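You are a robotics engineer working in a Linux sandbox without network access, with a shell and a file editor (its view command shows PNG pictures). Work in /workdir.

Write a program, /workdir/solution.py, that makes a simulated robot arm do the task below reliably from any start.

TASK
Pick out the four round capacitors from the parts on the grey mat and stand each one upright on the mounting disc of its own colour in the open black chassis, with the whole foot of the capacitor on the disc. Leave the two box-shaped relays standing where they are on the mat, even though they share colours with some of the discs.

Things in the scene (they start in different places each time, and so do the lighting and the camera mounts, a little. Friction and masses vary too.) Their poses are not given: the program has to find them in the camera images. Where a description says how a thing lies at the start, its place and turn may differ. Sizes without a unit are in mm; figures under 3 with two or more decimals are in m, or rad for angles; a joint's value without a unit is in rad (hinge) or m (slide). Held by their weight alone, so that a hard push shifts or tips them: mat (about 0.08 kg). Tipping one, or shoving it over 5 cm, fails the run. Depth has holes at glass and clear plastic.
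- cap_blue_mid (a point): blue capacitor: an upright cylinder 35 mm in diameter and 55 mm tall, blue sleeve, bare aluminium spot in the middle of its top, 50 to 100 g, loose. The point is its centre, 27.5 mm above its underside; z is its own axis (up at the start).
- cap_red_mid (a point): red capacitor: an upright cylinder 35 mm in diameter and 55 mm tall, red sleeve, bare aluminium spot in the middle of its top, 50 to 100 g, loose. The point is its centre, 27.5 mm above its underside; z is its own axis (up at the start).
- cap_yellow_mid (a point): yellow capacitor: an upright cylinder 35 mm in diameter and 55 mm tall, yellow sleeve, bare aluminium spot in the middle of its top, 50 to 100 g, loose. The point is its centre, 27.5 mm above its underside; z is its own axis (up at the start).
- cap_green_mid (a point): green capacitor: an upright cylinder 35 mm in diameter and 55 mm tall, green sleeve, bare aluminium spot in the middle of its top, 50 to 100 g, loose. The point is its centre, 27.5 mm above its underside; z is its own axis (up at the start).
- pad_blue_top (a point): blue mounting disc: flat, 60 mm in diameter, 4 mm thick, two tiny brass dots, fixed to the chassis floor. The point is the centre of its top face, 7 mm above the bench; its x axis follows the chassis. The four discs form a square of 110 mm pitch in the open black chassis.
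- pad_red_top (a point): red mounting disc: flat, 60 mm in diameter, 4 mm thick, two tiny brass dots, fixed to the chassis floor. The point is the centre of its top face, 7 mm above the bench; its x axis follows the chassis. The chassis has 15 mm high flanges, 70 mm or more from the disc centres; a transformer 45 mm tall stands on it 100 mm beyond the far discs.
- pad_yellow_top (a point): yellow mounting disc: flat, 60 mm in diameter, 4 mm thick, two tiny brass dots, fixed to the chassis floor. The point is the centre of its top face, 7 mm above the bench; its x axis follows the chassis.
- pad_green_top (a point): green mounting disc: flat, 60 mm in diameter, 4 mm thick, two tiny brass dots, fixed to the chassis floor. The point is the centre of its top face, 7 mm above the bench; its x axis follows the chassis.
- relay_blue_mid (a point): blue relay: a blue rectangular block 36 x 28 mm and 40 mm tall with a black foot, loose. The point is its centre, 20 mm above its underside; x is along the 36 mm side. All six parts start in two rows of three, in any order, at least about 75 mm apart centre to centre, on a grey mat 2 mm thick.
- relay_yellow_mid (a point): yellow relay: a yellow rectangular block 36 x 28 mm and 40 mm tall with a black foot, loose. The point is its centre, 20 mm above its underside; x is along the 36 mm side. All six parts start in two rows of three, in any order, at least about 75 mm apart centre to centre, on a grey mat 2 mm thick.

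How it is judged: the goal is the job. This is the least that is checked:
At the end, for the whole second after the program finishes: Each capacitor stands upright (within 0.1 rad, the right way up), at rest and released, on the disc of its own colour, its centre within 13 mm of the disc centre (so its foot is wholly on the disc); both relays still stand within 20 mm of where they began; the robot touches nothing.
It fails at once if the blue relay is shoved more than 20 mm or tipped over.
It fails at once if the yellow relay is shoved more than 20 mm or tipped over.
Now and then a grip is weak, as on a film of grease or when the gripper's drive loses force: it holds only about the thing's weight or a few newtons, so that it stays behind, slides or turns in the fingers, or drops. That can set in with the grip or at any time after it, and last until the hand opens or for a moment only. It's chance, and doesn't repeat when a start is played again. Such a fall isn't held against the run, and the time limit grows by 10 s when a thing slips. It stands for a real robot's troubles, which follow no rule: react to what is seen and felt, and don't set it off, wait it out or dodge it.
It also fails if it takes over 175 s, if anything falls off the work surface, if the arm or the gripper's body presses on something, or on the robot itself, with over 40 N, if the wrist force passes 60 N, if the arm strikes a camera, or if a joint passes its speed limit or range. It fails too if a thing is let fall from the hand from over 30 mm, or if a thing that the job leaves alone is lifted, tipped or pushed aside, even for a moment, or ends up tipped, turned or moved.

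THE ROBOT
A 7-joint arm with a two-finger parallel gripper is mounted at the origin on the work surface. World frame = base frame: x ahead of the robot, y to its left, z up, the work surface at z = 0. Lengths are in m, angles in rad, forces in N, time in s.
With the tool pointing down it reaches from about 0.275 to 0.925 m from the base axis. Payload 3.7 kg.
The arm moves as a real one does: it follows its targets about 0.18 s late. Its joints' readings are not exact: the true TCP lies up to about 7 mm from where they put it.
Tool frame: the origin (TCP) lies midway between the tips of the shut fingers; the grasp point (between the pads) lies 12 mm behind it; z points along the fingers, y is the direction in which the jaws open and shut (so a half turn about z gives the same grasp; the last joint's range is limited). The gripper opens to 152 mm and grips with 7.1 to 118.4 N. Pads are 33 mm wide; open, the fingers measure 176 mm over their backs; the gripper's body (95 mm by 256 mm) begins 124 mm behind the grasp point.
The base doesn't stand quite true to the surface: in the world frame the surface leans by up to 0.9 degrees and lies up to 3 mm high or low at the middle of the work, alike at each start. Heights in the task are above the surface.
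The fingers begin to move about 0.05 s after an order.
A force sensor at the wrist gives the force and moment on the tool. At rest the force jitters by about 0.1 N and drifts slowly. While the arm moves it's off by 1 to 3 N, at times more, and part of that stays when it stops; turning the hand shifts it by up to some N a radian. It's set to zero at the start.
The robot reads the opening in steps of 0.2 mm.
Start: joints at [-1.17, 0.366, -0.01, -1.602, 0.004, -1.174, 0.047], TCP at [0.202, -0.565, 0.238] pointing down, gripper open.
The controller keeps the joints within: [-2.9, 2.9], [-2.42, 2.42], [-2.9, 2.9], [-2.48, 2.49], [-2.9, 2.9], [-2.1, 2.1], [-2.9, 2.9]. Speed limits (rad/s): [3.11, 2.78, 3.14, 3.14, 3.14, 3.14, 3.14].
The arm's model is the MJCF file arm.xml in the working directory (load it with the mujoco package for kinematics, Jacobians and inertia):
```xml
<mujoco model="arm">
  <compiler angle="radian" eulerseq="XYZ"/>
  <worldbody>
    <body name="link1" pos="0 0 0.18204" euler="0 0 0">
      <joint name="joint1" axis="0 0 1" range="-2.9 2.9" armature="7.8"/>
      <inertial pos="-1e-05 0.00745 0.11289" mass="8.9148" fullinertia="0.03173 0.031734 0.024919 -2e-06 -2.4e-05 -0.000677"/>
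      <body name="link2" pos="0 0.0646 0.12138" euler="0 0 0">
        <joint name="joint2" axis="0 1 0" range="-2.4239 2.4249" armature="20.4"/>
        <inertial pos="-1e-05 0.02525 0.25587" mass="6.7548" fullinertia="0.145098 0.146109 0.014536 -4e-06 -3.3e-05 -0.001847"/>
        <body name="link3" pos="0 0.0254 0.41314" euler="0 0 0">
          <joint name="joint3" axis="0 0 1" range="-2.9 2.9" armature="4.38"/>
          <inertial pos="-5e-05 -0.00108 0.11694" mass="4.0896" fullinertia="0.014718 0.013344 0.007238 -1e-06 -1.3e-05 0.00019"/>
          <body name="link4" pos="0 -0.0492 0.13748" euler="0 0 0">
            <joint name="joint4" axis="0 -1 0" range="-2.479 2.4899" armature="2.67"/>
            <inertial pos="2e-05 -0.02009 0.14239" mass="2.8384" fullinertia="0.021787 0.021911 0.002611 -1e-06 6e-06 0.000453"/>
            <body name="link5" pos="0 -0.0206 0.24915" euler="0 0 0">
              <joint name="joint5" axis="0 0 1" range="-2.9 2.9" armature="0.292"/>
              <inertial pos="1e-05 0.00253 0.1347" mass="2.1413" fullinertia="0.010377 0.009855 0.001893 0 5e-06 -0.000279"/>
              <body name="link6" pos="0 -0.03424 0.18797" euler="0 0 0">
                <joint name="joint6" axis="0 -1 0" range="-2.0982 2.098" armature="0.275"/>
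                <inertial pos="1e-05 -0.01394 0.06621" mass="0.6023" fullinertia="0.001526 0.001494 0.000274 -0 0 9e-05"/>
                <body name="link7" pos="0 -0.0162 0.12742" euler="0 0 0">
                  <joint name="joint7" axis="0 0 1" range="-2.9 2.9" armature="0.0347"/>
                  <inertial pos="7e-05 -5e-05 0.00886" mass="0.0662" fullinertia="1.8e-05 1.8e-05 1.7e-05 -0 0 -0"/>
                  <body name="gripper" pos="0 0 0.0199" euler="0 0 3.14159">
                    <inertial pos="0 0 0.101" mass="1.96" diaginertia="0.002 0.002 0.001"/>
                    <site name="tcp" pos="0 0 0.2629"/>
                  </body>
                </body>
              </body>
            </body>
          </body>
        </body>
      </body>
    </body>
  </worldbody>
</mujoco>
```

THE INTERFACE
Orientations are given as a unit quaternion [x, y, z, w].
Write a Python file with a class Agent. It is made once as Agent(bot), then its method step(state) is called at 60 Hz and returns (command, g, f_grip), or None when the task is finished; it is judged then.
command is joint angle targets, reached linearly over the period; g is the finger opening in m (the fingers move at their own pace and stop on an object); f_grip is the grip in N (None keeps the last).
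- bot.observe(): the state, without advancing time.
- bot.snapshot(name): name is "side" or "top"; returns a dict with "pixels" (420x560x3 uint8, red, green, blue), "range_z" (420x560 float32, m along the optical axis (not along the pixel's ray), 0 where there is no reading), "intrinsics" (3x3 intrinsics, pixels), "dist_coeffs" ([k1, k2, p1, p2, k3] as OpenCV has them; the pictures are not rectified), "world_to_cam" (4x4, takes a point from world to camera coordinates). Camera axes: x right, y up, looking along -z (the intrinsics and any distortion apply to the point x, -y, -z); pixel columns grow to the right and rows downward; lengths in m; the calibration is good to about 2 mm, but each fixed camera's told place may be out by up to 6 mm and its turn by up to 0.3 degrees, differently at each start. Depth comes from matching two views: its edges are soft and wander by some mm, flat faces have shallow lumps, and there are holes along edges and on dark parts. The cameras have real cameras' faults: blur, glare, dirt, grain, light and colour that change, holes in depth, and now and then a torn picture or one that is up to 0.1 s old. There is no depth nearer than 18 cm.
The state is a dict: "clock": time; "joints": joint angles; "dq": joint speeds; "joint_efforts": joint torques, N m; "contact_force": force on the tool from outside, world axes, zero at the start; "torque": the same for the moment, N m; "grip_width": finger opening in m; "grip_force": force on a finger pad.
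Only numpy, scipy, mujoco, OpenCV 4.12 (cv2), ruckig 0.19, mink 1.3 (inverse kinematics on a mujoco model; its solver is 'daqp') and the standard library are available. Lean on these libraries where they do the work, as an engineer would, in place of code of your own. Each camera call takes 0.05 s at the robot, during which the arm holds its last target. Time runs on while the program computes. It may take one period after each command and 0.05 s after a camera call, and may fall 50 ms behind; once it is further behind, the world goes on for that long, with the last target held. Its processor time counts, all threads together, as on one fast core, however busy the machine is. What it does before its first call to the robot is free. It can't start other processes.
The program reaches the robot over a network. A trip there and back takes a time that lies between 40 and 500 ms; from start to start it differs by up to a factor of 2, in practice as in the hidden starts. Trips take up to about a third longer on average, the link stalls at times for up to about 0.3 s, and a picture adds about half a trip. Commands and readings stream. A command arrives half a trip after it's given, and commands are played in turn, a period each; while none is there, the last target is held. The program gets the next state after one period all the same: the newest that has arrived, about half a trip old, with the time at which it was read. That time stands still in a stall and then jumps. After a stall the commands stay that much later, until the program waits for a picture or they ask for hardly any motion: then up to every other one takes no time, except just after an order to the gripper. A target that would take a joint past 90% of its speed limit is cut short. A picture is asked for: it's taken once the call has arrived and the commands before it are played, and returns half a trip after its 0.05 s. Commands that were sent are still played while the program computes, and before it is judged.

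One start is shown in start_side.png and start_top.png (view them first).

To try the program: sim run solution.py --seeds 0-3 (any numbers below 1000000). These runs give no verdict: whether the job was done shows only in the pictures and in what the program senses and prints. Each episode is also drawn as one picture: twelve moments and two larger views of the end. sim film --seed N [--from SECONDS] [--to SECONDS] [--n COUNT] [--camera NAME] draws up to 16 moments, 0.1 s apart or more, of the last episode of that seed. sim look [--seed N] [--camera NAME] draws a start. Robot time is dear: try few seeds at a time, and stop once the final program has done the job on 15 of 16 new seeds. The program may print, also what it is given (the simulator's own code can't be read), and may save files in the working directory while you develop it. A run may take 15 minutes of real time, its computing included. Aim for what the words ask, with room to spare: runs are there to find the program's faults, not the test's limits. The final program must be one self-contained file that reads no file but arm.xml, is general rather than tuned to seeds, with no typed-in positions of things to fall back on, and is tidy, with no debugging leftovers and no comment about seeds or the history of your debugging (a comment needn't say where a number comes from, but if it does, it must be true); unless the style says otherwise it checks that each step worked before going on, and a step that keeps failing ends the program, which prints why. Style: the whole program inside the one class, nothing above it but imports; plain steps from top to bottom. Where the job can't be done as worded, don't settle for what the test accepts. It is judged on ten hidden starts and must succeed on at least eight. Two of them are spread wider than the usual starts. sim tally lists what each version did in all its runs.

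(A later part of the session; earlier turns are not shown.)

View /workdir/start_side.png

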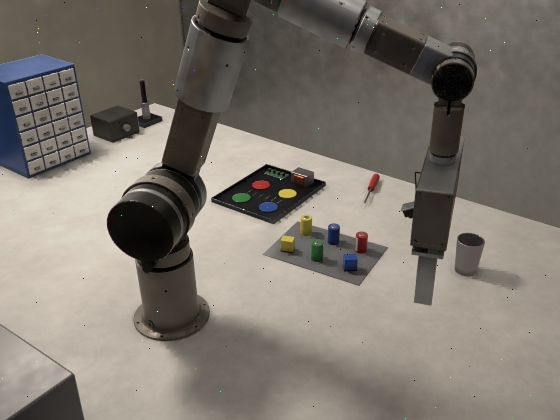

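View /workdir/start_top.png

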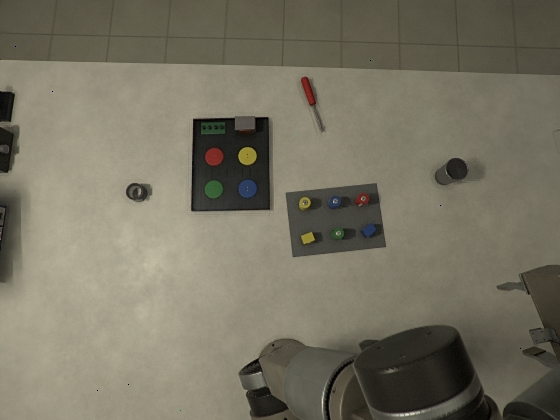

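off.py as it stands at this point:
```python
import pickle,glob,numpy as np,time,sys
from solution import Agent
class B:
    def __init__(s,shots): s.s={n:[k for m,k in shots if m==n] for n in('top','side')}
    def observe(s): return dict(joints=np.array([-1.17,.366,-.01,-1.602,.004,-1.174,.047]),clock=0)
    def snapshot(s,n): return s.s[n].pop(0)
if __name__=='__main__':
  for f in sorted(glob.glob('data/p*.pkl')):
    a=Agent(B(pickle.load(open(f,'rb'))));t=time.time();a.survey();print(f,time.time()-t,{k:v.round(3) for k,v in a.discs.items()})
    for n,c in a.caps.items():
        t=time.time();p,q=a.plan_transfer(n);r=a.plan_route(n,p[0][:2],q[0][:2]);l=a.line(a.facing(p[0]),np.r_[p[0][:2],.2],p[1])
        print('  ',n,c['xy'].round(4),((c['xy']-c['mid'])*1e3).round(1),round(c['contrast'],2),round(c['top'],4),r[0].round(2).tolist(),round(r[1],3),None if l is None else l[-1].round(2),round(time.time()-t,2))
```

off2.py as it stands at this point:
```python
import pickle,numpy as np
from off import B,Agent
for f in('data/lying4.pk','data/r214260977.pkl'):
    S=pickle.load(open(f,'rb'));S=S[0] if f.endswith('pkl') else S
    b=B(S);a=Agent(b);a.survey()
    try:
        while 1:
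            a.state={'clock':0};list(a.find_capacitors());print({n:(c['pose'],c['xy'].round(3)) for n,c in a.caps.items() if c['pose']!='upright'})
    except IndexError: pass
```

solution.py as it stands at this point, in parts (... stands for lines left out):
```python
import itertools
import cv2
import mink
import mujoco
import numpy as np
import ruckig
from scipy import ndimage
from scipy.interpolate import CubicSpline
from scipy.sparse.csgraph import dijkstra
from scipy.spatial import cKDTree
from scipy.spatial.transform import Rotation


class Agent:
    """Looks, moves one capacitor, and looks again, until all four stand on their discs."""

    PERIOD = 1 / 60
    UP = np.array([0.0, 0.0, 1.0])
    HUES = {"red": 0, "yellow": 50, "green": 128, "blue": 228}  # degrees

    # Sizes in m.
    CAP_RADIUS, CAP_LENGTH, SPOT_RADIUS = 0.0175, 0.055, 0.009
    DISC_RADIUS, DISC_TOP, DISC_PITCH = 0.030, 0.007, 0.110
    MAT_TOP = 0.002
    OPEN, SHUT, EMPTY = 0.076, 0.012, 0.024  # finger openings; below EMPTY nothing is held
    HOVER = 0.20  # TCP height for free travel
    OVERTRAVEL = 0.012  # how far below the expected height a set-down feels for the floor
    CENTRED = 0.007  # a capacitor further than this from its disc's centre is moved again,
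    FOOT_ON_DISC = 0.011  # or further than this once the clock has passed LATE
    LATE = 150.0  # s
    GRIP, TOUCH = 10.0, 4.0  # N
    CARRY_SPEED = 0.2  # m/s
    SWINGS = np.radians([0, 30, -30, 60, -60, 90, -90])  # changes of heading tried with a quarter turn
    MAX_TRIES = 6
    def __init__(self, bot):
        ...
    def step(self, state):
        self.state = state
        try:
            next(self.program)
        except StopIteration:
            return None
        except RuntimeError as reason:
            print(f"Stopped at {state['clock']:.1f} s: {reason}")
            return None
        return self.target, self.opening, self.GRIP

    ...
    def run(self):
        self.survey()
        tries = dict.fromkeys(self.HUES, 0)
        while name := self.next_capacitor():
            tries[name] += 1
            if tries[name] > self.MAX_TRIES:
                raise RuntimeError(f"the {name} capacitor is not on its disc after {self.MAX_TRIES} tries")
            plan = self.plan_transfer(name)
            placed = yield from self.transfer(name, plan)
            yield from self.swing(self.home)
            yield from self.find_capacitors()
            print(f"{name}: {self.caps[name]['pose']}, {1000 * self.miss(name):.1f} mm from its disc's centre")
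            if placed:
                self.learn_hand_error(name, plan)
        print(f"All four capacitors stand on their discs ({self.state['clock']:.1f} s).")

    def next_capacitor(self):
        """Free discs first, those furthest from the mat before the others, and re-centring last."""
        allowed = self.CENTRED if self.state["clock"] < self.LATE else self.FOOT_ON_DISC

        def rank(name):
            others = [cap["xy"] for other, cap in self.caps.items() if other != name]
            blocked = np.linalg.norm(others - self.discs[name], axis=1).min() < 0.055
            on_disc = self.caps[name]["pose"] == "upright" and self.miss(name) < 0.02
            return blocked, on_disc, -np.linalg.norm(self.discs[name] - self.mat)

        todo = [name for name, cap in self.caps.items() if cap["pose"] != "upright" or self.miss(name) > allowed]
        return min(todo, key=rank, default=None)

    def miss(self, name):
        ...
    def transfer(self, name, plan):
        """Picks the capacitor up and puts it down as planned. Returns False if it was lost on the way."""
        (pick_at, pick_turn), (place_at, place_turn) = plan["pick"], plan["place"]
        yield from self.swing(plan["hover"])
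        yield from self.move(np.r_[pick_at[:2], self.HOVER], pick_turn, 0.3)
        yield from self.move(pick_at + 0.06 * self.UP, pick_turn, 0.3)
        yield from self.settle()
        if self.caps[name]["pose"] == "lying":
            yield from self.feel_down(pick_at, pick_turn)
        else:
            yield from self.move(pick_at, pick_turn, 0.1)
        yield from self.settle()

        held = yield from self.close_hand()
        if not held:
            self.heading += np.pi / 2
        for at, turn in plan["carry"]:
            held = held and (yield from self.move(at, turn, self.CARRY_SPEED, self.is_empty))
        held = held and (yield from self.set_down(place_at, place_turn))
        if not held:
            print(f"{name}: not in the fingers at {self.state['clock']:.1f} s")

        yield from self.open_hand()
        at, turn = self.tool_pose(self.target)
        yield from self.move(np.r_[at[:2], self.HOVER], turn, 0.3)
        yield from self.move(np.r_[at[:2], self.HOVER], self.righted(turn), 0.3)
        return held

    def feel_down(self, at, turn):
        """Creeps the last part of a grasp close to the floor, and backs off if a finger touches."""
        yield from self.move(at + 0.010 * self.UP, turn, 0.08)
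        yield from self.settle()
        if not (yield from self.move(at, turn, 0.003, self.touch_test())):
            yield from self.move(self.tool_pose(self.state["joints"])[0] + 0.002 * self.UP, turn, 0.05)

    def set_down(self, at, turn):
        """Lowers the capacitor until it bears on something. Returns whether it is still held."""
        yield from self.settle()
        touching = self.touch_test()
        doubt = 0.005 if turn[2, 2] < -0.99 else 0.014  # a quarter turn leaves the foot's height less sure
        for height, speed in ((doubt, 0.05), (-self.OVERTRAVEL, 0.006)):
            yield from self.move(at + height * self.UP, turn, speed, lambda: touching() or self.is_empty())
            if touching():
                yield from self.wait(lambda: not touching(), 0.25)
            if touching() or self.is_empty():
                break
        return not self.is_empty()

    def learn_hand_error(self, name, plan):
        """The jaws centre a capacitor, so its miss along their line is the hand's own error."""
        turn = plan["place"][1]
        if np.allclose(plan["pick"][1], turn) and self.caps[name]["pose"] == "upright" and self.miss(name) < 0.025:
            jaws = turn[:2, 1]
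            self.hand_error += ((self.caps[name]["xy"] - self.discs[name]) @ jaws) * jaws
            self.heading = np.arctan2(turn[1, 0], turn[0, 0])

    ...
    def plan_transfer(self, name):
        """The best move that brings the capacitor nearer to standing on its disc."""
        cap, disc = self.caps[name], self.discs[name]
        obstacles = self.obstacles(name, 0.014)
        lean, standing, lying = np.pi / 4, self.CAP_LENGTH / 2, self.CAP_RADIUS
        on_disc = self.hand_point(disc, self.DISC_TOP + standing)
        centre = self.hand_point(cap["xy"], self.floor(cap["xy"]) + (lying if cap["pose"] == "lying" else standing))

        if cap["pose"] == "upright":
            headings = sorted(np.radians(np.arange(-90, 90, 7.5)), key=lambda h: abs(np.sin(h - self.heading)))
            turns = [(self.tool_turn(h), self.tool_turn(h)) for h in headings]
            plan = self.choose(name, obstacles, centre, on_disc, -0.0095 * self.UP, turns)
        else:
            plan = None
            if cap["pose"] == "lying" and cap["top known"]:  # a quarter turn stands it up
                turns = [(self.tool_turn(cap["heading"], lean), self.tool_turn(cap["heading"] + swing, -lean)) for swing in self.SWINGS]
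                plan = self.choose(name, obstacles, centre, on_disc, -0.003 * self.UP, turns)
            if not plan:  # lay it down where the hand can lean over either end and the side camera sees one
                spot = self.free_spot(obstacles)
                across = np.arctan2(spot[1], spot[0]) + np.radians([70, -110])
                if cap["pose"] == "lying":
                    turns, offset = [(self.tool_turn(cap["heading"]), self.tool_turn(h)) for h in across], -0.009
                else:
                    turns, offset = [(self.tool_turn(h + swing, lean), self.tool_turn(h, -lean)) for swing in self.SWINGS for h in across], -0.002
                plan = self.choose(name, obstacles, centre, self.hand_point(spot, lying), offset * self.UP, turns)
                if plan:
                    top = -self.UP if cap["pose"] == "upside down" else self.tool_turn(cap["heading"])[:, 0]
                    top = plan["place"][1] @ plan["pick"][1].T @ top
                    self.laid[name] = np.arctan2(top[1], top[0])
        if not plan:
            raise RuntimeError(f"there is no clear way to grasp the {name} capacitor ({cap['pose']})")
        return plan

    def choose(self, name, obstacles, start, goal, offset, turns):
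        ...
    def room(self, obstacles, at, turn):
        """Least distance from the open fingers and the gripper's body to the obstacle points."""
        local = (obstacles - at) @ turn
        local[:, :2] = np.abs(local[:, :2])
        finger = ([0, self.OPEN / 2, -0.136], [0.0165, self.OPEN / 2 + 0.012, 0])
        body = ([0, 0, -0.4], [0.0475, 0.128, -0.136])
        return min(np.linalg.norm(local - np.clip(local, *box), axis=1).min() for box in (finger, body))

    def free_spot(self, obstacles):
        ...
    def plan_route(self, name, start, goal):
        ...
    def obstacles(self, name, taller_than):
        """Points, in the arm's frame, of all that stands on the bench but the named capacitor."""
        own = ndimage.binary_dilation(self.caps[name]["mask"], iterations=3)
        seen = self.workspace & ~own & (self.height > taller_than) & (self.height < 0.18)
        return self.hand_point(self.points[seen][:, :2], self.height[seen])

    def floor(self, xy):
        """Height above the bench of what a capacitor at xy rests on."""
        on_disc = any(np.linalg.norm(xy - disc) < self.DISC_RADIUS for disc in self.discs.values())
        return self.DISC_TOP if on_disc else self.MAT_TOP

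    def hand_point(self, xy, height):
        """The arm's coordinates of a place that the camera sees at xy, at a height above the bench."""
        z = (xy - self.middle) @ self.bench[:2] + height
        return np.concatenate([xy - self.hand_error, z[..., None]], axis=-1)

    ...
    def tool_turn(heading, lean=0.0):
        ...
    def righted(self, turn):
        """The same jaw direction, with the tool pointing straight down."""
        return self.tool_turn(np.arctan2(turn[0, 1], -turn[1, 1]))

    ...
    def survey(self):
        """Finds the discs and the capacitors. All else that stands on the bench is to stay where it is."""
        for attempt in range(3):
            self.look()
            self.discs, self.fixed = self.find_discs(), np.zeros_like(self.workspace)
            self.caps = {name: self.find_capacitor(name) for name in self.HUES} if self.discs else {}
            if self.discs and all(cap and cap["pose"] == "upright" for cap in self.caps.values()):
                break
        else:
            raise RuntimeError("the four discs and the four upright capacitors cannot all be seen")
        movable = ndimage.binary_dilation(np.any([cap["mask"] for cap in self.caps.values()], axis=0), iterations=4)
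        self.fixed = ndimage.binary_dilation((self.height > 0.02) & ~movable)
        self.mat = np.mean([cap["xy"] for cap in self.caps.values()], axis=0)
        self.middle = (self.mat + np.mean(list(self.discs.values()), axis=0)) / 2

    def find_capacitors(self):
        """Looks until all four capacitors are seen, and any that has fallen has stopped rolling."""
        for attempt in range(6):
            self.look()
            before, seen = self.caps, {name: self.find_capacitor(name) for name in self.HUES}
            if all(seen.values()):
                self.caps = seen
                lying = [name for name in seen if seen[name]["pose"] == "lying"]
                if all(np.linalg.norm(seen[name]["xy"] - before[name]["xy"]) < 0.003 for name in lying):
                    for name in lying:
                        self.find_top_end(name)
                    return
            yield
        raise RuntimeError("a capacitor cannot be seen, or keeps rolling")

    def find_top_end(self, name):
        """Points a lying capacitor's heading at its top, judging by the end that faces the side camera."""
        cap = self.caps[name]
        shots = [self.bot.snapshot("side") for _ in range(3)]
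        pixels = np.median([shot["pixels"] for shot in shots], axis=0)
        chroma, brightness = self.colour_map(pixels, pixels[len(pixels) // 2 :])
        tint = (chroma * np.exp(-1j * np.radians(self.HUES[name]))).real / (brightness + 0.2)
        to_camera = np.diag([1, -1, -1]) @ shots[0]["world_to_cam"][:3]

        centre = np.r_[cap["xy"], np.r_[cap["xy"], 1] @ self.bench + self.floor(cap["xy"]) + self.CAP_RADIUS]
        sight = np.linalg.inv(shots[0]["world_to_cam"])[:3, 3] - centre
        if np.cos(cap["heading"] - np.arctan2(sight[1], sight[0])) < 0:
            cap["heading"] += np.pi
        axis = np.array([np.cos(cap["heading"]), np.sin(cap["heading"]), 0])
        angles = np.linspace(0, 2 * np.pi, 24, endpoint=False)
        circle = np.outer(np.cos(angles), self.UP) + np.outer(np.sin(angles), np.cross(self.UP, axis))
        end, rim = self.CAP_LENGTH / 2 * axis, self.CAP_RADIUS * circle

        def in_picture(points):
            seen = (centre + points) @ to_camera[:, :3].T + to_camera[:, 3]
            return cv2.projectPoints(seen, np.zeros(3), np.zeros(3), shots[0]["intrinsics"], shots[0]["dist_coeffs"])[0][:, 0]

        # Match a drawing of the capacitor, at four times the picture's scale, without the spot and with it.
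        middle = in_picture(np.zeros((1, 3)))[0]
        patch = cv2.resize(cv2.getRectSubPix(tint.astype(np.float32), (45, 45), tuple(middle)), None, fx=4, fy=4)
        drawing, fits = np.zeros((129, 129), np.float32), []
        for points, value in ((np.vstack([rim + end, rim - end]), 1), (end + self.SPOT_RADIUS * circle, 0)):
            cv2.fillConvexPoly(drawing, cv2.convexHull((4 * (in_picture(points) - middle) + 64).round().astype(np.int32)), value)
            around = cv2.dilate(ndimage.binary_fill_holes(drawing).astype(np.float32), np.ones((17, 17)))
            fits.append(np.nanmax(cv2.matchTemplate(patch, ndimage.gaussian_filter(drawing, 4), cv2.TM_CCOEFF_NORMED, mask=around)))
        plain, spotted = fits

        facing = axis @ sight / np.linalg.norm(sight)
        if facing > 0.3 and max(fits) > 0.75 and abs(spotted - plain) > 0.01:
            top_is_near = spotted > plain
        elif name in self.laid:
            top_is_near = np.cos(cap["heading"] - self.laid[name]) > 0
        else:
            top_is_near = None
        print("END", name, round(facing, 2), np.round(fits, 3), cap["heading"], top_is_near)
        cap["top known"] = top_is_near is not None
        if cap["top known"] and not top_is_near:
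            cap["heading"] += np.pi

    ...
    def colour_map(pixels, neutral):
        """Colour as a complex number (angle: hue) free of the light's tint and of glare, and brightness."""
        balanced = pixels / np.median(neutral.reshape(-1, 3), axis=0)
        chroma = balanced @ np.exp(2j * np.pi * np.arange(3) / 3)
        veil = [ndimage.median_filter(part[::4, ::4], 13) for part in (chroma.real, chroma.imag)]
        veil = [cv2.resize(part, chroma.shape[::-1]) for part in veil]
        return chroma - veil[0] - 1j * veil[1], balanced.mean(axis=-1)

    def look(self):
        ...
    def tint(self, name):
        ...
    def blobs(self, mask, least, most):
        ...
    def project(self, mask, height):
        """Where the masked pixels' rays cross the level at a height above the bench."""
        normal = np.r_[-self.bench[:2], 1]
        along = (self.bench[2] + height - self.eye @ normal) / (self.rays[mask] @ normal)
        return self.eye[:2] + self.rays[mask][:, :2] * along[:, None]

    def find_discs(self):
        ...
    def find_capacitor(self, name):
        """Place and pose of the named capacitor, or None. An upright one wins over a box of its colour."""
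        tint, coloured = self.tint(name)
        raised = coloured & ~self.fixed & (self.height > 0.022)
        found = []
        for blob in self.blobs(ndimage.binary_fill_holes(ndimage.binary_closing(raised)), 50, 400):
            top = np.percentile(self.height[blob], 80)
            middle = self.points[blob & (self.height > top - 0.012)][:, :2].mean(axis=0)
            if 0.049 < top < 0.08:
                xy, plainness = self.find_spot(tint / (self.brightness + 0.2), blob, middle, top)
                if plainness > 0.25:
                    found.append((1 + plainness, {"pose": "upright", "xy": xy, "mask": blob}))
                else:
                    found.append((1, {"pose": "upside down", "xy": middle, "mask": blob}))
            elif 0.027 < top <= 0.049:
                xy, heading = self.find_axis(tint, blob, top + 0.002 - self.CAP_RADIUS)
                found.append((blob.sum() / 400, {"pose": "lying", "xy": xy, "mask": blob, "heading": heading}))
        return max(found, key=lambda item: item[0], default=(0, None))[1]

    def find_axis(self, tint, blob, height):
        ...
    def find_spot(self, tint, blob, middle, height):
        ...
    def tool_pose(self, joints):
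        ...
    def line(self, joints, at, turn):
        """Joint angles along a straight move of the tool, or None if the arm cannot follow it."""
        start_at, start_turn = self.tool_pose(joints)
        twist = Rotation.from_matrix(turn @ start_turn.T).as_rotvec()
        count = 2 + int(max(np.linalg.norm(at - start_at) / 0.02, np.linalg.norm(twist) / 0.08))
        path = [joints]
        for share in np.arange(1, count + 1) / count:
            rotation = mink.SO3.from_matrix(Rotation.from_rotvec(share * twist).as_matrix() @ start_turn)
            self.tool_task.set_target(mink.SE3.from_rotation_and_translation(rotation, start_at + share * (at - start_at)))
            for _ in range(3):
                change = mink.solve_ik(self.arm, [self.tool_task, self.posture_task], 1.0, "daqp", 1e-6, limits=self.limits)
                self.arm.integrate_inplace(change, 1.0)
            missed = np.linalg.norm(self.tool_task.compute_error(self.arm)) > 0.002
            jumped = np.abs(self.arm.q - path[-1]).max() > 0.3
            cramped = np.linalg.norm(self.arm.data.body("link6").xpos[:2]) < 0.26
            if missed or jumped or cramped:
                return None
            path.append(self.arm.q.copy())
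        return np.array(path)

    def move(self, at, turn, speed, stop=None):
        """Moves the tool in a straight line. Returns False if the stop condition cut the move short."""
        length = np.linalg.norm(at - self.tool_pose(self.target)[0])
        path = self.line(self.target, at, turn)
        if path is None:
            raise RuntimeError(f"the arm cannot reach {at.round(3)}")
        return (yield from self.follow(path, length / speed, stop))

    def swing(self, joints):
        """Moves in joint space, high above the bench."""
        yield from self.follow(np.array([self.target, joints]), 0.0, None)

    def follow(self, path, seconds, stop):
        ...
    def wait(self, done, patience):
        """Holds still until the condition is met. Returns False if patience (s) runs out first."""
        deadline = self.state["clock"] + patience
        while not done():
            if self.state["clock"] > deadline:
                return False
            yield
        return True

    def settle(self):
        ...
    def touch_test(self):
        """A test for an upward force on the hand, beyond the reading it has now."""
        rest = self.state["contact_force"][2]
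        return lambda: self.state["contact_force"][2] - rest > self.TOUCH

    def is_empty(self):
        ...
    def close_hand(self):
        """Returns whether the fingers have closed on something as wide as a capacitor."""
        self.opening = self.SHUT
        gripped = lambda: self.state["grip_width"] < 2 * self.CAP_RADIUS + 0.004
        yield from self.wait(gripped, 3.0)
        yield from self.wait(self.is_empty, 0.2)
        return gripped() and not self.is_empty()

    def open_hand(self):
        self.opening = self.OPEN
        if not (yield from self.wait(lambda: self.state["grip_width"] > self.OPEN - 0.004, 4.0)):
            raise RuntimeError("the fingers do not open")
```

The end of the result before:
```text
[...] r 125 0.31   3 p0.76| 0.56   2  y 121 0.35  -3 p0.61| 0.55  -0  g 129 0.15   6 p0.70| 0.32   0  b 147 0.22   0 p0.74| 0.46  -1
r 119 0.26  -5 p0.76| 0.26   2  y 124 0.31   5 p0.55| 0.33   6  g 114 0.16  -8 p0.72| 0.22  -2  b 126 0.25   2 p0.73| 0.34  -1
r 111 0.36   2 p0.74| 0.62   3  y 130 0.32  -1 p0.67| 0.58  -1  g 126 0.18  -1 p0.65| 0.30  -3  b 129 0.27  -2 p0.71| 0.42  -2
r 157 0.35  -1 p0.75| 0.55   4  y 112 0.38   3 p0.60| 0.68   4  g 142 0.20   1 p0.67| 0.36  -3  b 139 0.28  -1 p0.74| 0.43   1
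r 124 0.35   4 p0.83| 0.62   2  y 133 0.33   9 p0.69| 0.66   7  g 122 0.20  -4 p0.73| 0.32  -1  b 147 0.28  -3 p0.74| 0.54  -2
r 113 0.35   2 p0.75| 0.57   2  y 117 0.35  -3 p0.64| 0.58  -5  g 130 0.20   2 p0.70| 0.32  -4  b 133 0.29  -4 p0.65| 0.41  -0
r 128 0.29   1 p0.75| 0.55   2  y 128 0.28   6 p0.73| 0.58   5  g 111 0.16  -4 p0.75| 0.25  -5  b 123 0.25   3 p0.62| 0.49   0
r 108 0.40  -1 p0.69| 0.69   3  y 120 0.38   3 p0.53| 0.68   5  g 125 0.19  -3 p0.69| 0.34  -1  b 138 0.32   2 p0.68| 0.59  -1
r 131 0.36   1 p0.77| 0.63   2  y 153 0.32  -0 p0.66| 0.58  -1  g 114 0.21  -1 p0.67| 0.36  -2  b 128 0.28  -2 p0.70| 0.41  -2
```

```bash
cd /workdir; cat > solution.py <<'E'
import itertools

import cv2
import mink
import mujoco
import numpy as np
import ruckig
from scipy import ndimage
from scipy.interpolate import CubicSpline
from scipy.sparse.csgraph import dijkstra
from scipy.spatial import cKDTree
from scipy.spatial.transform import Rotation


class Agent:
    """Looks, moves one capacitor, and looks again, until all four stand on their discs.

    The job is the generator run(); each yield hands one command to the robot.
    A tool pose is a pair (at, turn): the TCP's position and the tool's rotation matrix.
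    """

    PERIOD = 1 / 60
    UP = np.array([0.0, 0.0, 1.0])
    HUES = {"red": 0, "yellow": 50, "green": 128, "blue": 228}  # degrees

    # Lengths, m.
    CAP_RADIUS, CAP_LENGTH, SPOT_RADIUS = 0.0175, 0.055, 0.009
    DISC_RADIUS, DISC_TOP, DISC_PITCH = 0.030, 0.007, 0.110
    MAT_TOP = 0.002
    OPEN, SHUT, EMPTY = 0.076, 0.012, 0.029  # finger openings; below EMPTY nothing is held
    HOVER = 0.20  # TCP height for free travel
    OVERTRAVEL = 0.012  # how far below the expected height a set-down feels for the floor
    CENTRED = 0.007  # a capacitor further than this from its disc's centre is moved again,
    FOOT_ON_DISC = 0.011  # or further than this once the clock has passed LATE

    LATE = 150.0  # s
    GRIP, TOUCH = 10.0, 4.0  # N
    JOINT_SPEED = 1.3  # rad/s
    LEAN = np.pi / 4  # leaning one way at the pick and the other at the place makes a quarter turn
    SWINGS = np.radians([0, 30, -30, 60, -60, 90, -90])  # changes of heading tried with a quarter turn
    MAX_TRIES = 7  # per capacitor

    def __init__(self, bot):
        model = mujoco.MjModel.from_xml_path("arm.xml")
        self.arm = mink.Configuration(model)
        self.tool_task = mink.FrameTask("tcp", "site", position_cost=1.0, orientation_cost=0.5)
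        self.elbow_task = mink.PostureTask(model, cost=[0, 0, 0.01, 0, 0, 0, 0])
        self.elbow_task.set_target(np.zeros(7))
        self.limits = [mink.ConfigurationLimit(model, min_distance_from_limits=0.08)]

        self.bot = bot
        self.state = bot.observe()
        self.home = np.array(self.state["joints"])  # here the arm is out of the top camera's way
        self.target, self.opening = self.home.copy(), self.OPEN
        self.hand_error = np.zeros(2)  # where the camera sees the hand go, less where it is sent
        self.heading = 0.0  # the hand's preferred heading for an upright grasp
        self.toppled = set()  # capacitors that have been seen on their side
        self.laid = {}  # heading of the top end of each capacitor that the hand has laid down
        self.program = self.run()

    def step(self, state):
        self.state = state
        try:
            next(self.program)
        except StopIteration:
            return None
        except RuntimeError as reason:
            print(f"Stopped at {state['clock']:.1f} s: {reason}")
            return None
        return self.target, self.opening, self.GRIP

    # ------------------------------------------------------------------ the job

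    def run(self):
        self.survey()
        tries = dict.fromkeys(self.HUES, 0)
        while name := self.next_capacitor():
            tries[name] += 1
            if tries[name] > self.MAX_TRIES:
                raise RuntimeError(f"the {name} capacitor is not on its disc after {self.MAX_TRIES} tries")
            plan = self.plan_transfer(name)
            placed = yield from self.transfer(name, plan)
            yield from self.swing(self.home)
            yield from self.look_again()
            print(f"{name}: {self.caps[name]['pose']}, {1000 * self.miss(name):.1f} mm from its disc's centre")
            if placed:
                self.learn_hand_error(name, plan)
        print(f"All four capacitors stand on their discs at {self.state['clock']:.1f} s.")

    def next_capacitor(self):
        """Free discs first, those furthest from the mat before the others, and re-centring last."""
        allowed = self.CENTRED if self.state["clock"] < self.LATE else self.FOOT_ON_DISC

        def rank(name):
            others = [cap["xy"] for other, cap in self.caps.items() if other != name]
            blocked = np.linalg.norm(others - self.discs[name], axis=1).min() < 0.055
            on_disc = self.caps[name]["pose"] == "upright" and self.miss(name) < 0.02
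            return blocked, on_disc, -np.linalg.norm(self.discs[name] - self.mat)

        todo = [name for name, cap in self.caps.items() if cap["pose"] != "upright" or self.miss(name) > allowed]
        return min(todo, key=rank, default=None)

    def miss(self, name):
        return np.linalg.norm(self.caps[name]["xy"] - self.discs[name])

    def transfer(self, name, plan):
        """Picks the capacitor up and puts it down as planned. Returns False if it was lost on the way."""
        at, turn = plan["pick"]
        yield from self.swing(plan["hover"])
        yield from self.move(np.r_[at[:2], self.HOVER], turn, 0.3)
        yield from self.move(at + 0.06 * self.UP, turn, 0.3)
        yield from self.settle()
        if self.caps[name]["pose"] == "lying":
            yield from self.feel_down(at, turn)
        else:
            yield from self.move(at, turn, 0.1)
        yield from self.settle()

        held = yield from self.close_hand()
        if not held:
            self.heading += np.pi / 2  # the open jaws forgive more along their line than across it
        for at, turn in plan["carry"]:
            held = held and (yield from self.carry(at, turn))
        held = held and (yield from self.set_down(*plan["place"]))
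        if not held:
            print(f"{name}: not in the fingers at {self.state['clock']:.1f} s")

        yield from self.open_hand()
        at, turn = self.tool_pose(self.target)
        yield from self.move(np.r_[at[:2], self.HOVER], turn, 0.3)
        yield from self.move(np.r_[at[:2], self.HOVER], self.righted(turn), 0.3)
        return held

    def feel_down(self, at, turn):
        """Creeps the last part of a grasp close to the floor, and backs off if a finger touches."""
        yield from self.move(at + 0.010 * self.UP, turn, 0.08)
        yield from self.settle()
        touching = self.touch_test()
        yield from self.move(at, turn, 0.003, touching)
        if (yield from self.wait(touching, 0.5)):
            yield from self.move(self.tool_pose(self.state["joints"])[0] + 0.002 * self.UP, turn, 0.05)

    def close_hand(self):
        """Returns whether the fingers have closed on something as wide as a capacitor."""
        self.opening = self.SHUT
        closed = yield from self.wait(lambda: self.state["grip_width"] < 2 * self.CAP_RADIUS + 0.004, 3.0)
        yield from self.wait(self.is_empty, 0.2)
        return closed and not self.is_empty()

    def carry(self, at, turn):
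        """One leg of the way. Returns whether the capacitor is still held at its end."""
        yield from self.move(at, turn, 0.2, self.is_empty)
        yield from self.settle()
        return not self.is_empty()

    def set_down(self, at, turn):
        """Lowers the capacitor until it bears on something. Returns whether it is still held."""
        touching = self.touch_test()
        doubt = 0.005 if turn[2, 2] < -0.99 else 0.014  # a quarter turn leaves the foot's height less sure
        for height, speed in ((doubt, 0.05), (-self.OVERTRAVEL, 0.006)):
            yield from self.move(at + height * self.UP, turn, speed, lambda: touching() or self.is_empty())
            yield from self.wait(lambda: not touching(), 0.25)
            if touching() or self.is_empty():
                break
        return not self.is_empty()

    def open_hand(self):
        self.opening = self.OPEN
        if not (yield from self.wait(lambda: self.state["grip_width"] > self.OPEN - 0.004, 4.0)):
            raise RuntimeError("the fingers do not open")

    def learn_hand_error(self, name, plan):
        """The jaws centre a capacitor, so its miss along their line is the hand's own error."""
        turn = plan["place"][1]
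        if np.allclose(plan["pick"][1], turn) and self.caps[name]["pose"] == "upright" and self.miss(name) < 0.025:
            jaws = turn[:2, 1]
            self.hand_error += ((self.caps[name]["xy"] - self.discs[name]) @ jaws) * jaws
            self.heading = self.bearing(turn[:, 0])

    # ------------------------------------------------------------------ planning

    def plan_transfer(self, name):
        """The move that brings the capacitor nearer to standing on its disc."""
        cap = self.caps[name]
        height = self.CAP_RADIUS if cap["pose"] == "lying" else self.CAP_LENGTH / 2
        centre = self.hand_point(cap["xy"], self.floor(cap["xy"]) + height)
        on_disc = self.hand_point(self.discs[name], self.DISC_TOP + self.CAP_LENGTH / 2)

        if cap["pose"] == "upright":
            headings = sorted(np.radians(np.arange(-90, 90, 7.5)), key=lambda h: abs(np.sin(h - self.heading)))
            plan = self.choose(name, centre, on_disc, 0.0095, [(self.tool_turn(h),) * 2 for h in headings])
        elif cap["pose"] == "lying" and cap["top known"]:
            turns = [self.quarter_turn(cap["heading"], cap["heading"] + swing) for swing in self.SWINGS]
            plan = self.choose(name, centre, on_disc, 0.003, turns) or self.plan_laying(name, centre)
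        else:
            plan = self.plan_laying(name, centre)
        if not plan:
            raise RuntimeError(f"there is no clear way to grasp the {name} capacitor ({cap['pose']})")
        return plan

    def plan_laying(self, name, centre):
        """Lays a capacitor where the hand can lean over either end and the side camera sees one of them."""
        cap, spot = self.caps[name], self.free_spot(name)
        headings = self.bearing(spot) + np.radians([70, -110])
        if cap["pose"] == "lying":
            top, depth = self.tool_turn(cap["heading"])[:, 0], 0.009
            turns = [(self.tool_turn(cap["heading"]), self.tool_turn(h)) for h in headings]
        else:
            top, depth = -self.UP, 0.002
            turns = [self.quarter_turn(h + swing, h) for swing in self.SWINGS for h in headings]
        plan = self.choose(name, centre, self.hand_point(spot, self.CAP_RADIUS), depth, turns)
        if plan:
            self.laid[name] = self.bearing(plan["place"][1] @ plan["pick"][1].T @ top)
        return plan

    def free_spot(self, name):
        """An empty place near the middle of the work, well within reach and outside the chassis."""
        bearings = self.bearing(self.middle) + np.linspace(-0.5, 0.5, 21)
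        spots = np.array([[r * np.cos(b), r * np.sin(b)] for r in np.linspace(0.42, 0.70, 15) for b in bearings])
        to_things = cKDTree(self.obstacles(name, 0.014)[:, :2]).query(spots)[0]
        to_chassis = cKDTree(list(self.discs.values())).query(spots)[0] - 0.07
        room = np.minimum(np.minimum(to_things, to_chassis), 0.09)
        return spots[np.argmax(room - 0.03 * np.linalg.norm(spots - self.middle, axis=1))]

    def choose(self, name, start, goal, depth, turns):
        """Of the (pick, place) tool turns, the first with ample room that the arm can carry out, or None.

        The capacitor's centre goes from start to goal. At the pick the TCP is depth below it.
        """
        obstacles = self.obstacles(name, 0.014)
        route, lift = self.plan_route(name, start[:2], goal[:2])
        offset = -depth * self.UP
        options = []
        for (pick_turn, place_turn), half_turn in itertools.product(turns, (np.eye(3), np.diag([-1, -1, 1]))):
            pick = start + offset, pick_turn @ half_turn
            place = goal + place_turn @ pick_turn.T @ offset, place_turn @ half_turn
            options.append((min(self.room(obstacles, *pick), self.room(obstacles, *place), 0.025), pick, place))
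        for room, pick, place in sorted(options, key=lambda option: -option[0]):
            z = pick[0][2] + (lift if np.allclose(pick[1], place[1]) else max(lift, 0.08))
            carry = [(np.r_[pick[0][:2], z], pick[1])] + [(np.r_[xy, z], place[1]) for xy in [*route, place[0][:2]]]
            if room > 0.004 and (hover := self.rehearse(pick, carry, place)) is not None:
                return {"hover": hover, "pick": pick, "carry": carry, "place": place}
        return None

    def rehearse(self, pick, carry, place):
        """The joint angles above the pick from which the whole transfer can be made, or None."""
        over_pick, over_place = np.r_[pick[0][:2], self.HOVER], np.r_[place[0][:2], self.HOVER]
        poses = [(over_pick, self.righted(pick[1])), (over_pick, pick[1]), pick, *carry]
        poses += [(place[0] - self.OVERTRAVEL * self.UP, place[1])]
        poses += [(over_place, place[1]), (over_place, self.righted(place[1]))]
        stops = [np.r_[self.bearing(over_pick), self.home[1:]]]
        for pose in poses:
            path = self.line(stops[-1], *pose, spare=0.01)
            if path is None:
                return None
            stops.append(path[-1])
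        return stops[1]

    def plan_route(self, name, start, goal):
        """The corners of a route that goes round the other parts, and how far to lift for it."""
        if np.linalg.norm(goal - start) < 0.025:
            return [], 0.015
        obstacles = self.obstacles(name, 0.028)
        low, high = np.minimum(start, goal) - 0.18, np.maximum(start, goal) + 0.18
        cells = np.stack(np.meshgrid(*map(np.arange, low, high, (0.01, 0.01)), indexing="ij"), axis=-1)
        gap = cKDTree(obstacles[:, :2]).query(cells, distance_upper_bound=0.1)[0]
        reach = np.linalg.norm(cells, axis=-1)
        toll = 1 + 30 * np.clip(1 - gap / 0.085, 0, 1) ** 2 + 100 * ((reach < 0.31) | (reach > 0.82))

        nodes = np.vstack([start, goal, cells[2::4, 2::4].reshape(-1, 2)])
        legs = nodes[None] - nodes[:, None]
        cost = np.zeros(legs.shape[:2])
        for share in np.linspace(0, 1, 25):
            cell = ((nodes[:, None] + share * legs - low) / 0.01).round().astype(int)
            cost += toll[cell[..., 0], cell[..., 1]] / 25
        before = dijkstra(cost * np.linalg.norm(legs, axis=-1) + 0.15, indices=0, return_predecessors=True)[1]
        order = [1]
        while order[0] != 0:
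            order.insert(0, before[order[0]])

        corners = nodes[order]
        track = np.vstack([np.linspace(a, b, 50) for a, b in zip(corners, corners[1:])])
        underneath = obstacles[cKDTree(track).query(obstacles[:, :2])[0] < 0.04]
        return list(corners[1:-1]), np.max(underneath[:, 2] + 0.02, initial=0.055)

    def room(self, obstacles, at, turn):
        """Least distance from the open fingers and the gripper's body to the obstacle points."""
        local = (obstacles - at) @ turn
        local[:, :2] = np.abs(local[:, :2])
        finger = [0, self.OPEN / 2, -0.136], [0.0165, self.OPEN / 2 + 0.012, 0]
        body = [0, 0, -0.4], [0.0475, 0.128, -0.136]
        return min(np.linalg.norm(local - np.clip(local, *box), axis=1).min() for box in (finger, body))

    def obstacles(self, name, taller_than):
        """Points, in the arm's frame, of all that stands on the bench but the named capacitor."""
        own = ndimage.binary_dilation(self.caps[name]["mask"], iterations=3)
        seen = self.workspace & ~own & (self.height > taller_than) & (self.height < 0.18)
        return self.hand_point(self.points[seen][:, :2], self.height[seen])

    def floor(self, xy):
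        """Height above the bench of what a capacitor at xy rests on."""
        on_disc = any(np.linalg.norm(xy - disc) < self.DISC_RADIUS for disc in self.discs.values())
        return self.DISC_TOP if on_disc else self.MAT_TOP

    def hand_point(self, xy, height):
        """The arm's coordinates of a place that the camera sees at xy, at a height above the bench."""
        z = (xy - self.middle) @ self.bench[:2] + height
        return np.concatenate([xy - self.hand_error, z[..., None]], axis=-1)

    def quarter_turn(self, pick_heading, place_heading):
        """Tool turns that bring up the side of a capacitor that faces the pick heading."""
        return self.tool_turn(pick_heading, self.LEAN), self.tool_turn(place_heading, -self.LEAN)

    def righted(self, turn):
        """The same jaw direction, with the tool pointing straight down."""
        return self.tool_turn(self.bearing(turn[:, 1]) + np.pi / 2)

    @staticmethod
    def tool_turn(heading, lean=0.0):
        """Tool pointing down with x towards the heading, and then the wrist leant over that way."""
        return Rotation.from_euler("ZYX", [heading, lean, np.pi]).as_matrix()

    @staticmethod
    def bearing(vector):
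        return np.arctan2(vector[1], vector[0])

    # ------------------------------------------------------------------ seeing

    def survey(self):
        """Finds the discs and the capacitors. All else on the bench, the relays too, is left alone."""
        for _ in range(4):
            self.look()
            self.left_alone = np.zeros_like(self.workspace)
            self.discs = self.find_discs()
            self.caps = {name: self.find_capacitor(name) for name in self.HUES}
            if self.discs and all(cap and cap["pose"] == "upright" for cap in self.caps.values()):
                break
        else:
            raise RuntimeError("the four discs and the four upright capacitors cannot all be seen")
        ours = ndimage.binary_dilation(np.any([cap["mask"] for cap in self.caps.values()], axis=0), iterations=4)
        self.left_alone = ndimage.binary_dilation((self.height > 0.02) & ~ours)
        self.mat = np.mean([cap["xy"] for cap in self.caps.values()], axis=0)
        self.middle = (self.mat + np.mean(list(self.discs.values()), axis=0)) / 2

    def look_again(self):
        """Looks until all four capacitors are seen and any that has fallen over has stopped rolling."""
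        for _ in range(6):
            self.look()
            before, seen = self.caps, {name: self.find_capacitor(name) for name in self.HUES}
            if all(seen.values()):
                self.caps = seen
                lying = [name for name in seen if seen[name]["pose"] == "lying"]
                if all(np.linalg.norm(seen[name]["xy"] - before[name]["xy"]) < 0.003 for name in lying):
                    for name in lying:
                        self.toppled.add(name)
                        self.find_top_end(name)
                    return
            yield
        raise RuntimeError("a capacitor cannot be seen, or keeps rolling")

    def look(self):
        """Takes the median of three top pictures, and maps colour and height above the bench."""
        shots = [self.bot.snapshot("top") for _ in range(3)]
        pixels = np.median([shot["pixels"] for shot in shots], axis=0)
        ranges = np.sort([shot["range_z"] for shot in shots], axis=0)
        depth = np.where(ranges[0] > 0, ranges[1], ranges[2])
        nearest = ndimage.distance_transform_edt(depth == 0, return_distances=False, return_indices=True)
        depth = cv2.medianBlur(depth[tuple(nearest)], 3)

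        grid = np.indices(depth.shape, dtype=float)[::-1].reshape(2, -1).T
        x, y = cv2.undistortPoints(grid[:, None].copy(), shots[0]["intrinsics"], shots[0]["dist_coeffs"])[:, 0].T
        to_world = np.linalg.inv(shots[0]["world_to_cam"])
        self.eye = to_world[:3, 3]
        self.rays = (np.c_[x, -y, -np.ones_like(x)] @ to_world[:3, :3].T).reshape(*depth.shape, 3)
        self.points = self.eye + self.rays * depth[..., None]

        reach = np.linalg.norm(self.points[..., :2], axis=-1)
        self.workspace = (reach > 0.22) & (reach < 0.93) & (self.points[..., 0] > 0.15)
        self.height = self.points[..., 2]
        for band in (0.025, 0.008, 0.004):
            on_bench = self.workspace & (np.abs(self.height) < band)
            sample = self.points[on_bench][::7]
            self.bench = np.linalg.lstsq(np.c_[sample[:, :2], np.ones(len(sample))], sample[:, 2], rcond=None)[0]
            self.height = self.points[..., 2] - self.points[..., :2] @ self.bench[:2] - self.bench[2]
        self.chroma, self.brightness = self.colour_map(pixels, pixels[on_bench])

    def find_discs(self):
        """Centres of the four flat round patches, one of each colour, that form the square, or None."""
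        candidates = []
        for name in self.HUES:
            tint, coloured = self.tint(name, 0.05)
            centres = []
            for blob in self.blobs(coloured & (self.height < 0.02), 120, 10000):
                for patch in self.blobs(blob & (tint > 0.4 * np.percentile(tint[blob], 95)), 120, 600):
                    middle, radius = cv2.minEnclosingCircle(self.project(patch, self.DISC_TOP).astype(np.float32))
                    if abs(radius - self.DISC_RADIUS) < 0.008:
                        centres.append(self.fit_rings(tint, patch, middle, self.DISC_TOP, 0.027, 0.033)[0])
            candidates.append(centres)
        square = self.DISC_PITCH * np.sqrt([1, 1, 1, 1, 2, 2])
        for centres in itertools.product(*candidates):
            spans = sorted(np.linalg.norm(a - b) for a, b in itertools.combinations(centres, 2))
            if np.abs(spans - square).max() < 0.007:
                return dict(zip(self.HUES, centres))
        return None

    def find_capacitor(self, name):
        """Place and pose of the named capacitor, or None. Its height and its spot tell it from a relay."""
        tint, coloured = self.tint(name, 0.025)
        saturation = tint / (self.brightness + 0.2)
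        raised = ndimage.binary_closing(coloured & ~self.left_alone & (self.height > 0.022))
        found = []
        for blob in self.blobs(ndimage.binary_fill_holes(raised), 50, 300):
            top, sleeve = np.percentile(self.height[blob], 80), np.percentile(saturation[blob], 80)
            middle = self.points[blob & (self.height > top - 0.012)][:, :2].mean(axis=0)
            if 0.049 < top < 0.08:
                xy, contrast = self.fit_rings(saturation, blob, middle, top, 0.013, 0.003)
                spotted = contrast > 0.25 * sleeve
                pose = "upside down" if name in self.toppled and not spotted else "upright"
                found.append(((sleeve > 0.05, contrast), {"pose": pose, "xy": xy if spotted else middle, "mask": blob}))
            elif 0.027 < top <= 0.049:
                xy, heading = self.fit_axis(tint, blob, top + 0.002 - self.CAP_RADIUS)
                found.append(((False, 0.0), {"pose": "lying", "xy": xy, "mask": blob, "heading": heading}))
        return max(found, key=lambda item: item[0])[1] if found else None

    def find_top_end(self, name):
        """Points a lying capacitor's heading at its top, judging by the end that faces the side camera."""
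        cap = self.caps[name]
        shots = [self.bot.snapshot("side") for _ in range(3)]
        centre = np.r_[cap["xy"], np.r_[cap["xy"], 1] @ self.bench + self.floor(cap["xy"]) + self.CAP_RADIUS]
        sight = np.linalg.inv(shots[0]["world_to_cam"])[:3, 3] - centre
        if np.cos(cap["heading"] - self.bearing(sight)) < 0:
            cap["heading"] += np.pi
        axis = self.tool_turn(cap["heading"])[:, 0]
        plain, spotted = self.match_end(name, shots, centre, axis)

        if axis @ sight > 0.3 * np.linalg.norm(sight) and max(plain, spotted) > 0.75 and abs(spotted - plain) > 0.015:
            cap["top known"], top_is_far = True, plain > spotted
        else:
            cap["top known"] = name in self.laid
            top_is_far = cap["top known"] and np.cos(cap["heading"] - self.laid[name]) < 0
        if top_is_far:
            cap["heading"] += np.pi

    def match_end(self, name, shots, centre, axis):
        """How well the side view matches a drawing of the capacitor with a plain near end, and with the spot."""
        pixels = np.median([shot["pixels"] for shot in shots], axis=0)
        chroma, brightness = self.colour_map(pixels, pixels[len(pixels) // 2 :])
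        saturation = (chroma * np.exp(-1j * np.radians(self.HUES[name]))).real / (brightness + 0.2)
        to_camera = np.diag([1, -1, -1]) @ shots[0]["world_to_cam"][:3]
        lens = np.zeros(3), np.zeros(3), shots[0]["intrinsics"], shots[0]["dist_coeffs"]

        def in_picture(offsets):
            return cv2.projectPoints((centre + offsets) @ to_camera[:, :3].T + to_camera[:, 3], *lens)[0][:, 0]

        angles = np.linspace(0, 2 * np.pi, 24, endpoint=False)
        circle = np.outer(np.cos(angles), self.UP) + np.outer(np.sin(angles), np.cross(self.UP, axis))
        end, rim = self.CAP_LENGTH / 2 * axis, self.CAP_RADIUS * circle
        middle, zoom = in_picture(np.zeros((1, 3)))[0], 4
        patch = cv2.getRectSubPix(saturation.astype(np.float32), (45, 45), tuple(middle))
        patch = cv2.resize(patch, None, fx=zoom, fy=zoom)
        drawing, fits = np.zeros((129, 129), np.float32), []
        for shape, value in ((np.vstack([rim + end, rim - end]), 1), (end + self.SPOT_RADIUS * circle, 0)):
            corners = (zoom * (in_picture(shape) - middle) + len(drawing) // 2).round().astype(np.int32)
            cv2.fillConvexPoly(drawing, cv2.convexHull(corners), value)
            around = cv2.dilate(ndimage.binary_fill_holes(drawing).astype(np.float32), np.ones((17, 17)))
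            fit = cv2.matchTemplate(patch, ndimage.gaussian_filter(drawing, zoom), cv2.TM_CCOEFF_NORMED, mask=around)
            fits.append(np.nan_to_num(fit, posinf=0).max())
        return fits

    def fit_rings(self, tint, blob, middle, height, coloured_radius, plain_radius):
        """The centre near middle with most colour at one radius and least at the other, and that contrast."""
        near = ndimage.binary_dilation(blob, iterations=5)
        steps = np.arange(-0.008, 0.0081, 0.0005)
        centres = middle + np.array(list(itertools.product(steps, steps)))
        distance = np.linalg.norm(self.project(near, height) - centres[:, None], axis=-1)
        rings = [np.exp(-(((distance - radius) / 0.003) ** 2)) for radius in (coloured_radius, plain_radius)]
        coloured, plain = [ring @ tint[near] / ring.sum(axis=1) for ring in rings]
        best = np.argmax(coloured - plain)
        return centres[best], coloured[best] - plain[best]

    def fit_axis(self, tint, blob, height):
        """The centre of a lying capacitor's outline, and the direction of its long side."""
        sleeve = ndimage.binary_dilation(blob, iterations=2) & ~self.left_alone & (self.height > 0.012)
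        sleeve &= tint > 0.35 * np.percentile(tint[blob], 80)
        shape = cv2.moments(cv2.convexHull(1000 * self.project(sleeve, height).astype(np.float32)))
        xy = np.array([shape["m10"], shape["m01"]]) / shape["m00"] / 1000
        return xy, np.arctan2(2 * shape["mu11"], shape["mu20"] - shape["mu02"]) / 2

    def tint(self, name, least):
        """How strongly each pixel of the top view shows the named colour, and which pixels have it."""
        turned = self.chroma * np.exp(-1j * np.radians(self.HUES[name]))
        smooth = ndimage.gaussian_filter(turned, 0.8)
        spread = np.radians(25 if name in ("red", "yellow") else 45)
        return turned.real, self.workspace & (np.abs(np.angle(smooth)) < spread) & (np.abs(smooth) > least)

    def project(self, mask, height):
        """Where the masked pixels' rays cross the level at a height above the bench."""
        normal = np.r_[-self.bench[:2], 1]
        along = (self.bench[2] + height - self.eye @ normal) / (self.rays[mask] @ normal)
        return self.eye[:2] + self.rays[mask][:, :2] * along[:, None]

    @staticmethod
    def colour_map(pixels, neutral):
        """Colour as a complex number (angle: hue) free of the light's tint and of glare, and brightness."""
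        balanced = pixels / np.median(neutral.reshape(-1, 3), axis=0)
        chroma = balanced @ np.exp(2j * np.pi * np.arange(3) / 3)
        veil = [ndimage.median_filter(part[::4, ::4], 13) for part in (chroma.real, chroma.imag)]
        veil = [cv2.resize(part, chroma.shape[::-1]) for part in veil]
        return chroma - veil[0] - 1j * veil[1], balanced.mean(axis=-1)

    @staticmethod
    def blobs(mask, least, most):
        labels, _ = ndimage.label(mask)
        sizes = np.bincount(labels.ravel())
        return [labels == i for i in np.flatnonzero((sizes >= least) & (sizes <= most)) if i]

    # ------------------------------------------------------------------ moving and feeling

    def move(self, at, turn, speed, stop=None):
        """Moves the tool in a straight line, at speed in m/s, or until the stop condition is met."""
        length = np.linalg.norm(at - self.tool_pose(self.target)[0])
        path = self.line(self.target, at, turn)
        if path is None:
            raise RuntimeError(f"the arm cannot reach {at.round(3)}")
        yield from self.follow(path, length / speed, stop)

    def swing(self, joints):
        """Moves in joint space, high above the bench."""
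        yield from self.follow(np.array([self.target, joints]), 0.0, None)

    def follow(self, path, seconds, stop):
        """Plays a joint path at the pace that would cover it in the given time, or at JOINT_SPEED if slower."""
        seconds = max(seconds, np.abs(np.diff(path, axis=0)).max() * (len(path) - 1) / self.JOINT_SPEED, 0.001)
        profile, timing = ruckig.InputParameter(1), ruckig.Trajectory(1)
        profile.target_position, profile.max_velocity = [1.0], [1 / seconds]
        profile.max_acceleration, profile.max_jerk = [3 / seconds], [25 / seconds]
        ruckig.Ruckig(1).calculate(profile, timing)
        curve = CubicSpline(np.linspace(0, 1, len(path)), path)
        for t in np.arange(self.PERIOD, timing.duration + self.PERIOD, self.PERIOD):
            if stop and stop():
                return
            self.target = curve(timing.at_time(min(t, timing.duration))[0][0])
            yield

    def line(self, joints, at, turn, spare=0.0):
        """Joint angles along a straight move of the tool, or None if the arm cannot follow it.

        spare is an extra distance to keep between the wrist and the arm's base.
        """
        start_at, start_turn = self.tool_pose(joints)
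        twist = Rotation.from_matrix(turn @ start_turn.T).as_rotvec()
        count = 2 + int(max(np.linalg.norm(at - start_at) / 0.02, np.linalg.norm(twist) / 0.08))
        path = [joints]
        for share in np.arange(1, count + 1) / count:
            rotation = mink.SO3.from_matrix(Rotation.from_rotvec(share * twist).as_matrix() @ start_turn)
            self.tool_task.set_target(mink.SE3.from_rotation_and_translation(rotation, start_at + share * (at - start_at)))
            for _ in range(3):
                change = mink.solve_ik(self.arm, [self.tool_task, self.elbow_task], 1.0, "daqp", 1e-6, limits=self.limits)
                self.arm.integrate_inplace(change, 1.0)
            missed = np.linalg.norm(self.tool_task.compute_error(self.arm)) > 0.002
            jumped = np.abs(self.arm.q - path[-1]).max() > 0.3
            cramped = np.linalg.norm(self.arm.data.body("link6").xpos[:2]) < 0.25 + spare
            if missed or jumped or cramped:
                return None
            path.append(self.arm.q.copy())
        return np.array(path)

    def tool_pose(self, joints):
        self.arm.update(joints)
        pose = self.arm.get_transform_frame_to_world("tcp", "site")
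        return pose.translation().copy(), pose.rotation().as_matrix()

    def settle(self):
        """Waits for the arm to catch up with its target."""
        def arrived():
            return np.abs(self.state["joints"] - self.target).max() < 0.004 and np.abs(self.state["dq"]).max() < 0.015

        yield from self.wait(arrived, 2.0)
        if np.abs(self.state["joints"] - self.target).max() > 0.03:
            raise RuntimeError("the arm does not reach its target")

    def wait(self, done, patience):
        """Holds still until the condition is met. Returns False if patience (s) runs out first."""
        deadline = self.state["clock"] + patience
        while not done():
            if self.state["clock"] > deadline:
                return False
            yield
        return True

    def touch_test(self):
        """A test for an upward force on the hand, beyond the reading it has now."""
        rest = self.state["contact_force"][2]
        return lambda: self.state["contact_force"][2] - rest > self.TOUCH

    def is_empty(self):
        return self.state["grip_width"] < self.EMPTY
E
python - <<'E'
s=open('/workdir/solution.py').read()
s=s.replace('''*pose, spare=0.01)''','''*pose, strict=True)''')
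s=s.replace('''turn, spare=0.0):''','''turn, strict=False):''')
s=s.replace('''        spare is an extra distance to keep between the wrist and the arm's base.
''','''        Planning is strict: it also refuses fast wrist flips and a wrist that comes close to the base.
''')
s=s.replace('''> 0.002
            jumped''','''> (0.001 if strict else 0.004)
            jumped''')
s=s.replace("< 0.25 + spare","< 0.26").replace("if missed or jumped or cramped:","if missed or (strict and (jumped or cramped)):")
open('/workdir/solution.py','w').write(s)
E
cat > off4.py <<'E'
import pickle,glob,numpy as np,sys,time
from off import B,Agent
for f in sys.argv[1:]:
    S=pickle.load(open(f,'rb'));S=S[0] if isinstance(S,tuple) else S
    S=[(n,dict(k,range_z=k['range_z'].astype('f4')/1e4) if k['range_z'].dtype=='u2' else k) for n,k in S if n=='top']
    b=B(S);a=Agent(b);t=time.time();a.survey();t=time.time()-t
    import itertools
    sp=np.sort([np.linalg.norm(p-q) for p,q in itertools.combinations(a.discs.values(),2)])*1e3
    pl=[len(a.plan_transfer(n)['carry']) for n in a.HUES]
    o=''
    if len(S)>6:
        b.s['top']=b.s['top'][-3:];list(a.look_again());o=[round(a.miss(n)*1e3,1) for n in a.HUES]
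    print(f[-10:],round(t,2),sp.round(1),pl,o)
E
python off4.py data/p*.pkl data/r2147* data/r2148* | sed 's/np.float64//g'; sed -i 's/find_capacitors/look_again/' off2.py x1.py; python off2.py
```

```text
676649.pkl 0.59 [109.4 109.4 109.7 110.2 154.8 155.5] [2, 4, 3, 3] 
677191.pkl 0.56 [109.2 109.3 109.3 109.5 154.5 154.7] [2, 3, 4, 4] 
677248.pkl 0.57 [109.5 109.5 110.  111.  154.9 156.3] [2, 4, 3, 4] 
678838.pkl 0.57 [109.4 109.5 109.6 109.7 154.8 155.1] [3, 3, 5, 2] 
684503.pkl 0.56 [109.4 109.6 109.7 109.8 154.9 155.2] [3, 5, 3, 3] 
684773.pkl 0.54 [109.5 109.7 110.  110.1 155.3 155.3] [4, 2, 3, 4] 
780572.pkl 0.57 [109.6 109.6 109.9 110.3 155.2 155.5] [3, 3, 4, 2] [(1.2), (1.1), (1.2), (1.0)]
787076.pkl 0.58 [109.5 109.9 110.3 110.4 155.4 155.8] [2, 4, 2, 3] [(2.6), (1.4), (1.9), (1.3)]
795017.pkl 0.63 [109.2 109.5 109.5 109.7 154.7 155. ] [4, 2, 3, 3] [(2.7), (1.4), (0.7), (0.9)]
813526.pkl 0.53 [109.3 109.8 110.  110.1 154.8 155.8] [3, 4, 4, 3] [(1.3), (1.3), (0.9), (1.6)]
844067.pkl 0.52 [109.4 109.8 110.  110.1 155.1 155.5] [2, 5, 3, 2] [(1.3), (2.5), (1.2), (3.9)]
847616.pkl 0.55 [109.4 109.7 110.1 110.1 155.1 155.5] [3, 4, 3, 2] [(0.7), (0.7), (2.1), (0.7)]
860195.pkl 0.57 [109.3 109.6 109.7 109.9 154.7 155.4] [3, 2, 4, 3] [(1.9), (1.8), (6.4), (2.6)]
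886950.pkl 0.58 [109.8 110.4 110.6 110.6 156.  156.1] [2, 3, 4, 3] [(1.4), (0.5), (3.0), (1.2)]
{'red': ('lying', array([ 0.504, -0.026]))}
{'red': ('lying', array([ 0.503, -0.026])), 'yellow': ('lying', array([ 0.424, -0.126]))}
{'red': ('lying', array([ 0.504, -0.026])), 'yellow': ('lying', array([ 0.423, -0.126])), 'green': ('lying', array([ 0.619, -0.03 ]))}
{'yellow': ('lying', array([0.583, 0.354]))}
{'yellow': ('lying', array([0.584, 0.354])), 'blue': ('lying', array([0.492, 0.283]))}
```

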